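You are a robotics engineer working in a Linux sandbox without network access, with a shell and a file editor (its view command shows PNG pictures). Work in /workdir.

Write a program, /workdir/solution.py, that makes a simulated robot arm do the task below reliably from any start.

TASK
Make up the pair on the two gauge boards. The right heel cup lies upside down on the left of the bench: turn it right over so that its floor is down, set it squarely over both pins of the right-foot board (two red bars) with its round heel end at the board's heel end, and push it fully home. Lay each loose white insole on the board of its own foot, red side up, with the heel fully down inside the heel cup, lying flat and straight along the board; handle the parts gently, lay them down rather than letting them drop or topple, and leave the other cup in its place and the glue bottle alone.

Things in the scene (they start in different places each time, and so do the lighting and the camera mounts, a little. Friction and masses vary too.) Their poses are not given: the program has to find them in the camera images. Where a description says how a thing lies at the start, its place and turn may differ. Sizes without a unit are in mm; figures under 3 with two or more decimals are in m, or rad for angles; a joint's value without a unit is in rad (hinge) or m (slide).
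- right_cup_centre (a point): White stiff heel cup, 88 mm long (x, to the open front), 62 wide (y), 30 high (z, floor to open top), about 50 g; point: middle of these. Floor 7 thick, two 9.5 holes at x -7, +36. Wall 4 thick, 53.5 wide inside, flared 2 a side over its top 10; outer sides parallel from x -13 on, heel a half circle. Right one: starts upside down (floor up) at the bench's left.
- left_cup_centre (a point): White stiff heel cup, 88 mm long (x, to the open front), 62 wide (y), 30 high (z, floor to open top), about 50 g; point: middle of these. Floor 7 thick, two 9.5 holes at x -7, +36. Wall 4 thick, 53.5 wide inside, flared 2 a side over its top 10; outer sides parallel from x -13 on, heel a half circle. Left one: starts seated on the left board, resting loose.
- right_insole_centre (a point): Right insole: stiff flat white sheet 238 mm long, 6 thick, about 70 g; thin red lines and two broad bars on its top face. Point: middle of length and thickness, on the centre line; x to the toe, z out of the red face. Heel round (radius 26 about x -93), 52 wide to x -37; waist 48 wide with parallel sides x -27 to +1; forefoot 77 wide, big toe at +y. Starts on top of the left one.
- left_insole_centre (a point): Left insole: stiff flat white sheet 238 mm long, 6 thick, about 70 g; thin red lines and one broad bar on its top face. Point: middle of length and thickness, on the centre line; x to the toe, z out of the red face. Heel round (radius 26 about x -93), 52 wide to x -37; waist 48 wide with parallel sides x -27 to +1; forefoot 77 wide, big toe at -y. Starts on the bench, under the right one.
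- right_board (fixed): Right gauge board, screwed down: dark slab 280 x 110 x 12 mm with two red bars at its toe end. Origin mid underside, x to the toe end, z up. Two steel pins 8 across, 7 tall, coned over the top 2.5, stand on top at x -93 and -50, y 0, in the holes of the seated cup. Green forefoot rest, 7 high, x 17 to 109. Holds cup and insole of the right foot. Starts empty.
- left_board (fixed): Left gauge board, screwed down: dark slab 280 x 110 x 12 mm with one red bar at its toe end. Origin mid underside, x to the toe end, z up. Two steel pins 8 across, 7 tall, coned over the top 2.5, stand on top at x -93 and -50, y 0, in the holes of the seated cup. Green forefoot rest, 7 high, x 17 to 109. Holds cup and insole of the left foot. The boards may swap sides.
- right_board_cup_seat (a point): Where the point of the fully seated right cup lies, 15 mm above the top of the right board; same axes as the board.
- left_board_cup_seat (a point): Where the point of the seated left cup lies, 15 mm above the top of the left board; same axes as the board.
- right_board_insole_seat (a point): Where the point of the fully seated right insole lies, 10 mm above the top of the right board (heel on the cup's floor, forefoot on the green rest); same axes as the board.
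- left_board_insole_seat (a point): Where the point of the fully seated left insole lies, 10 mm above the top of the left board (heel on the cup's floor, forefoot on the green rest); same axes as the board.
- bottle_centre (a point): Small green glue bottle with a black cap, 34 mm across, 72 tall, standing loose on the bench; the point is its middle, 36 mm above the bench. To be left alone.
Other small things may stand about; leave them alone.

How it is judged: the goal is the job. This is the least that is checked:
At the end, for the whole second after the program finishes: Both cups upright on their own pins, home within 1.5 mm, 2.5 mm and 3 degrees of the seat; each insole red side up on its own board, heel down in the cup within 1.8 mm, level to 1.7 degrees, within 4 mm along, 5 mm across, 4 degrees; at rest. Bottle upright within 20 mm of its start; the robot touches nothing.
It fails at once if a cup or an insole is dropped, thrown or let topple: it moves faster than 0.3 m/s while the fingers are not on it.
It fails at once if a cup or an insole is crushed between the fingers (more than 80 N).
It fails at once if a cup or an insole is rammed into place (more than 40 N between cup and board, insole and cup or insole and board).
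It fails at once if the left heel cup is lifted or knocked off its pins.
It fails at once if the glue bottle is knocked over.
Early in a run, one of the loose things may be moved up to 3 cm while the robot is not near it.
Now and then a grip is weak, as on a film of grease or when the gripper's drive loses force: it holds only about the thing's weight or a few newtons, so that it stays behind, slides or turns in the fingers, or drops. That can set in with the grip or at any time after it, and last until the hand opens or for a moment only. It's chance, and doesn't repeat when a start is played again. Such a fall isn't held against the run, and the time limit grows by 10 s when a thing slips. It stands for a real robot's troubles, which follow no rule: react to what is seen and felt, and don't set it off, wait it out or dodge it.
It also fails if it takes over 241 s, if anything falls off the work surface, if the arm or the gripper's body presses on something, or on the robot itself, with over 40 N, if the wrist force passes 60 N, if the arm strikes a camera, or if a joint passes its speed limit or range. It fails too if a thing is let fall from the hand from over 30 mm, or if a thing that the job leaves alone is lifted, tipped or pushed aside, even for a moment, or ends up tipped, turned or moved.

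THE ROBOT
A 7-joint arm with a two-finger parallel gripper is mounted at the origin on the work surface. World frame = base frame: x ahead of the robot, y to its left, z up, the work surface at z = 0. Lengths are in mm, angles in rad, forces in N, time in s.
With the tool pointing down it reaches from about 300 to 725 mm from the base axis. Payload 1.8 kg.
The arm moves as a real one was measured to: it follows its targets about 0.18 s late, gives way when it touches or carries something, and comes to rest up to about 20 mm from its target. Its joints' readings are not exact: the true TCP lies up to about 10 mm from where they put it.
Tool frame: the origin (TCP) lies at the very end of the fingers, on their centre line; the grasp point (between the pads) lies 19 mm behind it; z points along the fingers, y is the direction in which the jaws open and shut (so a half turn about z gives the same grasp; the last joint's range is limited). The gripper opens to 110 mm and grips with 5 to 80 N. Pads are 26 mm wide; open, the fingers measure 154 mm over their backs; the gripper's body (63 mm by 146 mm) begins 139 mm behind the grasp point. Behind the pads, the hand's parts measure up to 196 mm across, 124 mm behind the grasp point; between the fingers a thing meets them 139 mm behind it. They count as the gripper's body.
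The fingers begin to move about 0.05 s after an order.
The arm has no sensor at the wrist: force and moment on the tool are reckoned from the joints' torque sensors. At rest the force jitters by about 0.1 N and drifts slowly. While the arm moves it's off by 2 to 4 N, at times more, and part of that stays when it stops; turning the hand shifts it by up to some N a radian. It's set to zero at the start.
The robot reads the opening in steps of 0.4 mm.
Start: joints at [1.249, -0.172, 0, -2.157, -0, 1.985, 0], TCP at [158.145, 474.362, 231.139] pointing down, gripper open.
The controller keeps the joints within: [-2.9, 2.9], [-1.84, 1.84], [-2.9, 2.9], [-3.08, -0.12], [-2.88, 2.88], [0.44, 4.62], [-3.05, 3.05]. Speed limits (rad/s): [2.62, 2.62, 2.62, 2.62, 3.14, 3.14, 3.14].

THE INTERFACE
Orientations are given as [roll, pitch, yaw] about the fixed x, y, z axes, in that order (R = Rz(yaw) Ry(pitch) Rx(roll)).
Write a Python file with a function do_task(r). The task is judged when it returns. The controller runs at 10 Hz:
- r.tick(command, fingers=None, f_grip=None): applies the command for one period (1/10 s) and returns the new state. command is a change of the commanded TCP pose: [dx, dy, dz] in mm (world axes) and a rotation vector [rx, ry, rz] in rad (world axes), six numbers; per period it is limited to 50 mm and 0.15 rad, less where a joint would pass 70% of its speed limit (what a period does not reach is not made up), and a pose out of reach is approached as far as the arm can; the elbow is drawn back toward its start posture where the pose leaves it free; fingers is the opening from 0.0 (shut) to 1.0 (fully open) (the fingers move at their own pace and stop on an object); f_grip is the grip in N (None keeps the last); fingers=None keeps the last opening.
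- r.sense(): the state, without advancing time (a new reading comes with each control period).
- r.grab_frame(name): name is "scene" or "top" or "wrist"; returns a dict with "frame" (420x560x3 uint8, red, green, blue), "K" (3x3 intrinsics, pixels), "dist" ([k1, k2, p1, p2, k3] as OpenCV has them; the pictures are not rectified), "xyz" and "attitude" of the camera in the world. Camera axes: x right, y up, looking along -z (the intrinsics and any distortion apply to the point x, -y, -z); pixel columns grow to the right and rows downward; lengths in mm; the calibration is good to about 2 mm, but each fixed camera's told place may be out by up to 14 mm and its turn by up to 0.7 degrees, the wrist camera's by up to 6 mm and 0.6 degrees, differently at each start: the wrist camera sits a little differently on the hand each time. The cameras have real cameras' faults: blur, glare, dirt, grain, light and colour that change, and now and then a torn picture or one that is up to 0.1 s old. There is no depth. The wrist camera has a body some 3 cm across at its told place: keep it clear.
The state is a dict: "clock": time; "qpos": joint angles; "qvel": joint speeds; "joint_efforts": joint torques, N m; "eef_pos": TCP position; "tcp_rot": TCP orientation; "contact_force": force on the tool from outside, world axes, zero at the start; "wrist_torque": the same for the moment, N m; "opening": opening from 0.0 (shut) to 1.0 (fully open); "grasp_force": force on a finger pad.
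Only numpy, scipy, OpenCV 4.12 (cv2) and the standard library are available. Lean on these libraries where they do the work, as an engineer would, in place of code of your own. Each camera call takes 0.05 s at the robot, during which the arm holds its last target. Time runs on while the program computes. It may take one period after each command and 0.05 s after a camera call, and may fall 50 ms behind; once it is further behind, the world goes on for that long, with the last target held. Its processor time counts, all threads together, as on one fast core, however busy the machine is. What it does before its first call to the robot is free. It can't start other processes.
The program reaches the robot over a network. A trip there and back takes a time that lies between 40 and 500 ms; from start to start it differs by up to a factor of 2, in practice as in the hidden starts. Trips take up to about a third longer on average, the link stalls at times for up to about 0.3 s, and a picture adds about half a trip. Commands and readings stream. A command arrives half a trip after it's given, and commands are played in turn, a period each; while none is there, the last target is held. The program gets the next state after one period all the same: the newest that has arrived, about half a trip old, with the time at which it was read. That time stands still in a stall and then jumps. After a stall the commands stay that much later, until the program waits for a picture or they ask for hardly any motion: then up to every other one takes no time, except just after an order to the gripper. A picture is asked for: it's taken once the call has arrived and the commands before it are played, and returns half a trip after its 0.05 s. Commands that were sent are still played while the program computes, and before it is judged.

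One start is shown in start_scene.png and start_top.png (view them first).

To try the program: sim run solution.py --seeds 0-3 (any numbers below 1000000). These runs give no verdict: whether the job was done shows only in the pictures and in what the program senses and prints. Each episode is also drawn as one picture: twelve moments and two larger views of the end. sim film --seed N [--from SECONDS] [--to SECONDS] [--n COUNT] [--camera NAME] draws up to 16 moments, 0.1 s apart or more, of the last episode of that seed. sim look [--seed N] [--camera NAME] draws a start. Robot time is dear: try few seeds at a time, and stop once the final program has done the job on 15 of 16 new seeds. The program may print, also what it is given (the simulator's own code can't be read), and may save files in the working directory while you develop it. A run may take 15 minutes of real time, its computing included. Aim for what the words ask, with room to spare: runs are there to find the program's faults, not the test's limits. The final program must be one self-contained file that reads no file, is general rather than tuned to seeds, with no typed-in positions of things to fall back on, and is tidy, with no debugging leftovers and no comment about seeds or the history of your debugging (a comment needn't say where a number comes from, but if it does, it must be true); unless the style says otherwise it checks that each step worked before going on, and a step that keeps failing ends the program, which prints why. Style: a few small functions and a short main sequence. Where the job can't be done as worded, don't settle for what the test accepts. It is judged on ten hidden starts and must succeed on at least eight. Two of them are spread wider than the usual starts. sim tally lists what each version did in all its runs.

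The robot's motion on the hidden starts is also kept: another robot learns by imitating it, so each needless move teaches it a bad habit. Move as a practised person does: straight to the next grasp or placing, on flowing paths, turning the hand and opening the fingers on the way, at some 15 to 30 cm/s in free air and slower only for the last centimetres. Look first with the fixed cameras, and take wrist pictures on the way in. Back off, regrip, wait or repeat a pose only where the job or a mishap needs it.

View /workdir/start_scene.png

View /workdir/start_top.png

```bash
cd /workdir; ls -la; sim --help; sim run --help; sim film --help; sim look --help; nproc; python3 -V
```

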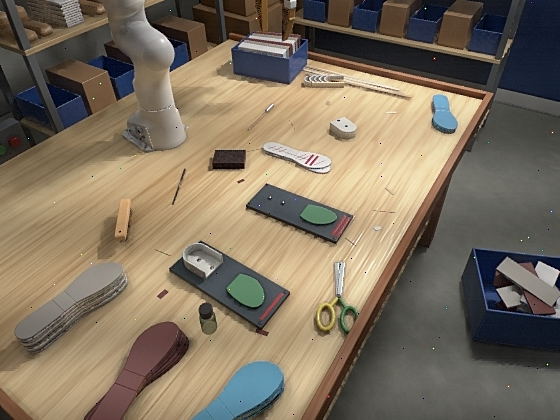

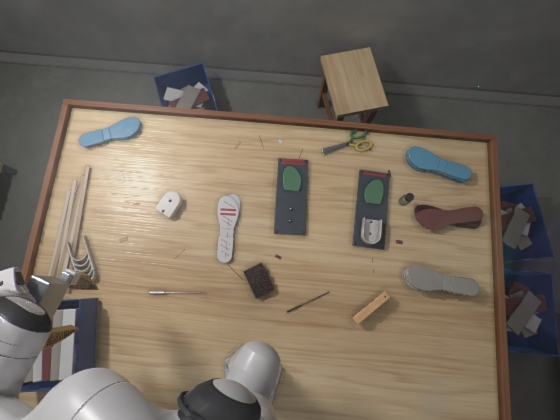

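```text
total 624
drwxr-xr-x  3 agent agent   4096 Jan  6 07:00 .
drwxr-xr-x 23 root  root    4096 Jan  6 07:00 ..
drwxr-xr-x  2 agent agent   4096 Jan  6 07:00 pics
-rw-r--r--  1 agent agent 390037 Jan  1  1970 start_scene.png
-rw-r--r--  1 agent agent 233408 Jan  1  1970 start_top.png
usage: sim [-h] {run,look,film,tally} ...

positional arguments:
  {run,look,film,tally}

options:
  -h, --help            show this help message and exit
usage: sim run [-h] [--seeds SEEDS] [--film] program

positional arguments:
  program

options:
  -h, --help     show this help message and exit
  --seeds SEEDS
  --film
usage: sim film [-h] [--seed SEED] [--from START] [--to STOP] [--n N]
                [--camera CAMERA]

options:
  -h, --help       show this help message and exit
  --seed SEED
  --from START
  --to STOP
  --n N
  --camera CAMERA
usage: sim look [-h] [--seed SEED] [--camera CAMERA]

options:
  -h, --help       show this help message and exit
  --seed SEED
  --camera CAMERA
4
Python 3.13.15
```

```bash
cd /workdir; mkdir -p d; cat > probe.py <<'E'
import numpy as np, pickle, time, os, glob
def do_task(r):
    out={}
    s=r.sense(); print(s)
    for n in ['top','scene','wrist','top','scene']:
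        f=r.grab_frame(n); out.setdefault(n,[]).append(f)
        print(n,{k:v for k,v in f.items() if k!='frame'}, r.sense()['clock'])
    out['s']=s
    pickle.dump(out,open('d/p%d.pkl'%time.time_ns(),'wb'))
E
sim run probe.py --seeds 0-3; ls d pics; sim look --seed 1 --camera wrist; sim tally
```

```text
seed 0: ran (2.86 s)
  peaks (forces smoothed over 0.04 s; joint_speed as a share of its limit): {'wrist_N': 0.04, 'joint_speed': 0.0}
  printed:
    {'clock': 0.0, 'qpos': array([ 1.24899896e+00, -1.68745053e-01,  2.41301512e-06, -2.15617000e+00,
            6.97699039e-07,  1.98542213e+00,  2.23144862e-06]), 'qvel': array([-0.00149693, -0.00136466, -0.00156914, -0.00044047,  0.00071951,
            0.00272087,  0.00026889]), 'joint_efforts': array([-1.04102542e-02, -2.73730174e+01, -1.55659659e-01,  2.52567219e+01,
            7.43703915e-01,  2.65629942e+00, -4.72710931e-02]), 'eef_pos': array([158.16575248, 474.427486  , 229.93736465]), 'tcp_rot': array([-3.14159243e+00,  2.00281770e-03,  1.24899883e+00]), 'contact_force': array([0., 0., 0.]), 'wrist_torque': array([-0.00350954, -0.0022701 , -0.00527891]), 'grasp_force': 0.0, 'opening': 1.0002533936651583}
    top {'K': array([[339.99875,   0.     , 275.39625],
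           [  0.     , 339.955  , 213.56875],
           [  0.     ,   0.     ,   1.     ]]), 'dist': array([-0.04981,  0.05189, -0.00034,  0.00079, -0.01515]), 'xyz': array([ 259.89393766,  -53.63391955, 1170.50460838]), 'attitude': array([ 0.22238088,  0.00289162, -1.60080148])} 0.2167
    scene {'K': array([[430.5   ,   0.    , 279.5875],
           [  0.    , 430.5   , 182.8125],
           [  0.    ,   0.    ,   1.    ]]), 'dist': array([ 0.16, -0.22,  0.  ,  0.  ,  0.  ]), 'xyz': array([ 991.57727488, -838.12436921,  873.55681637]), 'attitude': array([ 8.56311638e-01, -5.32064866e-04,  5.58029407e-01])} 0.5417
    wrist {'K': array([[343.9625 ,   0.     , 281.45125],
           [  0.     , 343.53375, 210.8125 ],
           [  0.     ,   0.     ,   1.     ]]), 'dist': array([-5.357e-02,  5.939e-02, -7.800e-04, -1.000e-05, -2.017e-02]), 'xyz': array([183.13657781, 545.21548622, 450.1975411 ]), 'attitude': array([-0.22797031,  0.00088805, -0.32203428])} 0.8333
    top {'K': array([[339.99875,   0.     , 275.39625],
           [  0.     , 339.955  , 213.56875],
           [  0.     ,   0.     ,   1.     ]]), 'dist': array([-0.04981,  0.05189, -0.00034,  0.00079, -0.01515]), 'xyz': array([ 259.89393766,  -53.63391955, 1170.50460838]), 'attitude': array([ 0.22238088,  0.00289162, -1.60080148])} 1.1583
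    scene {'K': array([[430.5   ,   0.    , 279.5875],
           [  0.    , 430.5   , 182.8125],
           [  0.    ,   0.    ,   1.    ]]), 'dist': array([ 0.16, -0.22,  0.  ,  0.  ,  0.  ]), 'xyz': array([ 991.57727488, -838.12436921,  873.55681637]), 'attitude': array([ 8.56311638e-01, -5.32064866e-04,  5.58029407e-01])} 1.45
seed 1: ran (2.3 s)
  peaks (forces smoothed over 0.04 s; joint_speed as a share of its limit): {'wrist_N': 0.04, 'joint_speed': 0.0}
  printed:
    {'clock': 0.0, 'qpos': array([ 1.24900040e+00, -1.68743739e-01,  4.13848797e-07, -2.15617143e+00,
            1.10264987e-06,  1.98542593e+00, -6.02001699e-07]), 'qvel': array([-0.00125579, -0.00075225,  0.00157702,  0.00098611,  0.00092651,
            0.00146916,  0.00074133]), 'joint_efforts': array([-8.80806958e-03, -2.73610956e+01, -1.49928427e-01,  2.52709134e+01,
            7.54323681e-01,  2.66087822e+00, -4.74577560e-02]), 'eef_pos': array([158.16604742, 474.42799336, 229.9363654 ]), 'tcp_rot': array([-3.14159171e+00,  2.00176663e-03,  1.24900096e+00]), 'contact_force': array([0., 0., 0.]), 'wrist_torque': array([ 0.00520928, -0.01191858,  0.00352623]), 'grasp_force': 0.0, 'opening': 1.0002533936651583}
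    top {'K': array([[339.99875,   0.     , 275.39625],
           [  0.     , 339.955  , 213.56875],
           [  0.     ,   0.     ,   1.     ]]), 'dist': array([-0.04981,  0.05189, -0.00034,  0.00079, -0.01515]), 'xyz': array([ 232.49370393,  -40.04149668, 1185.21204894]), 'attitude': array([ 0.23044375,  0.01511069, -1.60926097])} 0.15
    scene {'K': array([[430.5   ,   0.    , 279.5875],
           [  0.    , 430.5   , 182.8125],
           [  0.    ,   0.    ,   1.    ]]), 'dist': array([ 0.16, -0.22,  0.  ,  0.  ,  0.  ]), 'xyz': array([ 997.83161719, -857.20135588,  827.52055851]), 'attitude': array([ 0.88692492, -0.01015521,  0.55350677])} 0.35
    wrist {'K': array([[343.9625 ,   0.     , 281.45125],
           [  0.     , 343.53375, 210.8125 ],
           [  0.     ,   0.     ,   1.     ]]), 'dist': array([-5.357e-02,  5.939e-02, -7.800e-04, -1.000e-05, -2.017e-02]), 'xyz': array([183.13151004, 545.21778879, 450.19558036]), 'attitude': array([-0.22797077,  0.00088776, -0.32203386])} 0.55
    top {'K': array([[339.99875,   0.     , 275.39625],
           [  0.     , 339.955  , 213.56875],
           [  0.     ,   0.     ,   1.     ]]), 'dist': array([-0.04981,  0.05189, -0.00034,  0.00079, -0.01515]), 'xyz': array([ 232.49370393,  -40.04149668, 1185.21204894]), 'attitude': array([ 0.23044375,  0.01511069, -1.60926097])} 0.7417
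    scene {'K': array([[430.5   ,   0.    , 279.5875],
           [  0.    , 430.5   , 182.8125],
           [  0.    ,   0.    ,   1.    ]]), 'dist': array([ 0.16, -0.22,  0.  ,  0.  ,  0.  ]), 'xyz': array([ 997.83161719, -857.20135588,  827.52055851]), 'attitude': array([ 0.88692492, -0.01015521,  0.55350677])} 0.95
seed 2: ran (2.49 s)
  peaks (forces smoothed over 0.04 s; joint_speed as a share of its limit): {'wrist_N': 0.04, 'joint_speed': 0.0}
  printed:
    {'clock': 0.0, 'qpos': array([ 1.24900233e+00, -1.68743690e-01,  1.33582869e-06, -2.15617014e+00,
           -4.56981832e-07,  1.98542708e+00,  3.53351354e-07]), 'qvel': array([ 1.18007194e-03, -9.43055122e-05,  7.84800810e-04, -1.64267019e-03,
            7.22938682e-04,  6.27744564e-04,  2.31582183e-04]), 'joint_efforts': array([-1.06253276e-02, -2.73720384e+01, -1.67746462e-01,  2.52565919e+01,
            7.46970013e-01,  2.65710853e+00, -6.01663777e-02]), 'eef_pos': array([158.16543554, 474.42919851, 229.93705146]), 'tcp_rot': array([3.14159201e+00, 1.99937240e-03, 1.24900347e+00]), 'contact_force': array([0., 0., 0.]), 'wrist_torque': array([ 0.00131194,  0.00684447, -0.00372775]), 'grasp_force': 0.0, 'opening': 1.0002533936651583}
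    top {'K': array([[339.99875,   0.     , 275.39625],
           [  0.     , 339.955  , 213.56875],
           [  0.     ,   0.     ,   1.     ]]), 'dist': array([-0.04981,  0.05189, -0.00034,  0.00079, -0.01515]), 'xyz': array([ 250.93623707,  -26.91203564, 1199.45944671]), 'attitude': array([ 2.30695534e-01, -3.85512871e-04, -1.66927129e+00])} 0.2333
    scene {'K': array([[430.5   ,   0.    , 279.5875],
           [  0.    , 430.5   , 182.8125],
           [  0.    ,   0.    ,   1.    ]]), 'dist': array([ 0.16, -0.22,  0.  ,  0.  ,  0.  ]), 'xyz': array([1008.32201972, -825.52161484,  851.39432897]), 'attitude': array([0.85423051, 0.01566645, 0.5602108 ])} 0.4583
    wrist {'K': array([[343.9625 ,   0.     , 281.45125],
           [  0.     , 343.53375, 210.8125 ],
           [  0.     ,   0.     ,   1.     ]]), 'dist': array([-5.357e-02,  5.939e-02, -7.800e-04, -1.000e-05, -2.017e-02]), 'xyz': array([183.12229201, 545.22084628, 450.19219007]), 'attitude': array([-0.22797028,  0.00088803, -0.32203446])} 0.7083
    top {'K': array([[339.99875,   0.     , 275.39625],
           [  0.     , 339.955  , 213.56875],
           [  0.     ,   0.     ,   1.     ]]), 'dist': array([-0.04981,  0.05189, -0.00034,  0.00079, -0.01515]), 'xyz': array([ 250.93623707,  -26.91203564, 1199.45944671]), 'attitude': array([ 2.30695534e-01, -3.85512871e-04, -1.66927129e+00])} 0.9167
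    scene {'K': array([[430.5   ,   0.    , 279.5875],
           [  0.    , 430.5   , 182.8125],
           [  0.    ,   0.    ,   1.    ]]), 'dist': array([ 0.16, -0.22,  0.  ,  0.  ,  0.  ]), 'xyz': array([1008.32201972, -825.52161484,  851.39432897]), 'attitude': array([0.85423051, 0.01566645, 0.5602108 ])} 1.1417
seed 3: ran (2.49 s)
  peaks (forces smoothed over 0.04 s; joint_speed as a share of its limit): {'wrist_N': 0.04, 'joint_speed': 0.0}
  printed:
    {'clock': 0.0, 'qpos': array([ 1.24900094e+00, -1.68743948e-01, -9.59591853e-08, -2.15617030e+00,
            3.03201117e-06,  1.98542517e+00,  8.05379935e-07]), 'qvel': array([ 3.19297871e-04,  2.31151376e-04, -5.28863105e-04, -1.25872268e-03,
           -7.59867013e-05, -7.85915260e-04,  1.65351986e-05]), 'joint_efforts': array([ 1.47838160e-03, -2.73669474e+01, -1.61522235e-01,  2.52457043e+01,
            7.46660068e-01,  2.66402823e+00, -4.49696306e-02]), 'eef_pos': array([158.1655798 , 474.42840495, 229.93693724]), 'tcp_rot': array([-3.14158987e+00,  2.00118278e-03,  1.24899881e+00]), 'contact_force': array([0., 0., 0.]), 'wrist_torque': array([-0.003467  , -0.00481976, -0.00737024]), 'grasp_force': 0.0, 'opening': 1.0002533936651583}
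    top {'K': array([[339.99875,   0.     , 275.39625],
           [  0.     , 339.955  , 213.56875],
           [  0.     ,   0.     ,   1.     ]]), 'dist': array([-0.04981,  0.05189, -0.00034,  0.00079, -0.01515]), 'xyz': array([ 263.03507769,  -43.21225175, 1198.68211028]), 'attitude': array([ 1.95759252e-01,  1.34859223e-03, -1.54750636e+00])} 0.1833
    scene {'K': array([[430.5   ,   0.    , 279.5875],
           [  0.    , 430.5   , 182.8125],
           [  0.    ,   0.    ,   1.    ]]), 'dist': array([ 0.16, -0.22,  0.  ,  0.  ,  0.  ]), 'xyz': array([1010.14892218, -839.15560576,  853.24834361]), 'attitude': array([0.84895529, 0.00401423, 0.56902767])} 0.4
    wrist {'K': array([[343.9625 ,   0.     , 281.45125],
           [  0.     , 343.53375, 210.8125 ],
           [  0.     ,   0.     ,   1.     ]]), 'dist': array([-5.357e-02,  5.939e-02, -7.800e-04, -1.000e-05, -2.017e-02]), 'xyz': array([183.13287273, 545.21845311, 450.19667914]), 'attitude': array([-0.22797046,  0.00088808, -0.32203456])} 0.6667
    top {'K': array([[339.99875,   0.     , 275.39625],
           [  0.     , 339.955  , 213.56875],
           [  0.     ,   0.     ,   1.     ]]), 'dist': array([-0.04981,  0.05189, -0.00034,  0.00079, -0.01515]), 'xyz': array([ 263.03507769,  -43.21225175, 1198.68211028]), 'attitude': array([ 1.95759252e-01,  1.34859223e-03, -1.54750636e+00])} 0.9
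    scene {'K': array([[430.5   ,   0.    , 279.5875],
           [  0.    , 430.5   , 182.8125],
           [  0.    ,   0.    ,   1.    ]]), 'dist': array([ 0.16, -0.22,  0.  ,  0.  ,  0.  ]), 'xyz': array([1010.14892218, -839.15560576,  853.24834361]), 'attitude': array([0.84895529, 0.00401423, 0.56902767])} 1.125
4 run
d:
p1799218834190523537.pkl
p1799218834294239191.pkl
p1799218834438546754.pkl
p1799218834648570614.pkl

pics:
picture: /workdir/pics/look_1.png
version 1, probe.py: 4 runs, on seeds 0-3; peak wrist force 0 N, highest fall 0 mm, largest shift of a thing to be left alone 0 mm
The program as it stands hasn't run.
```

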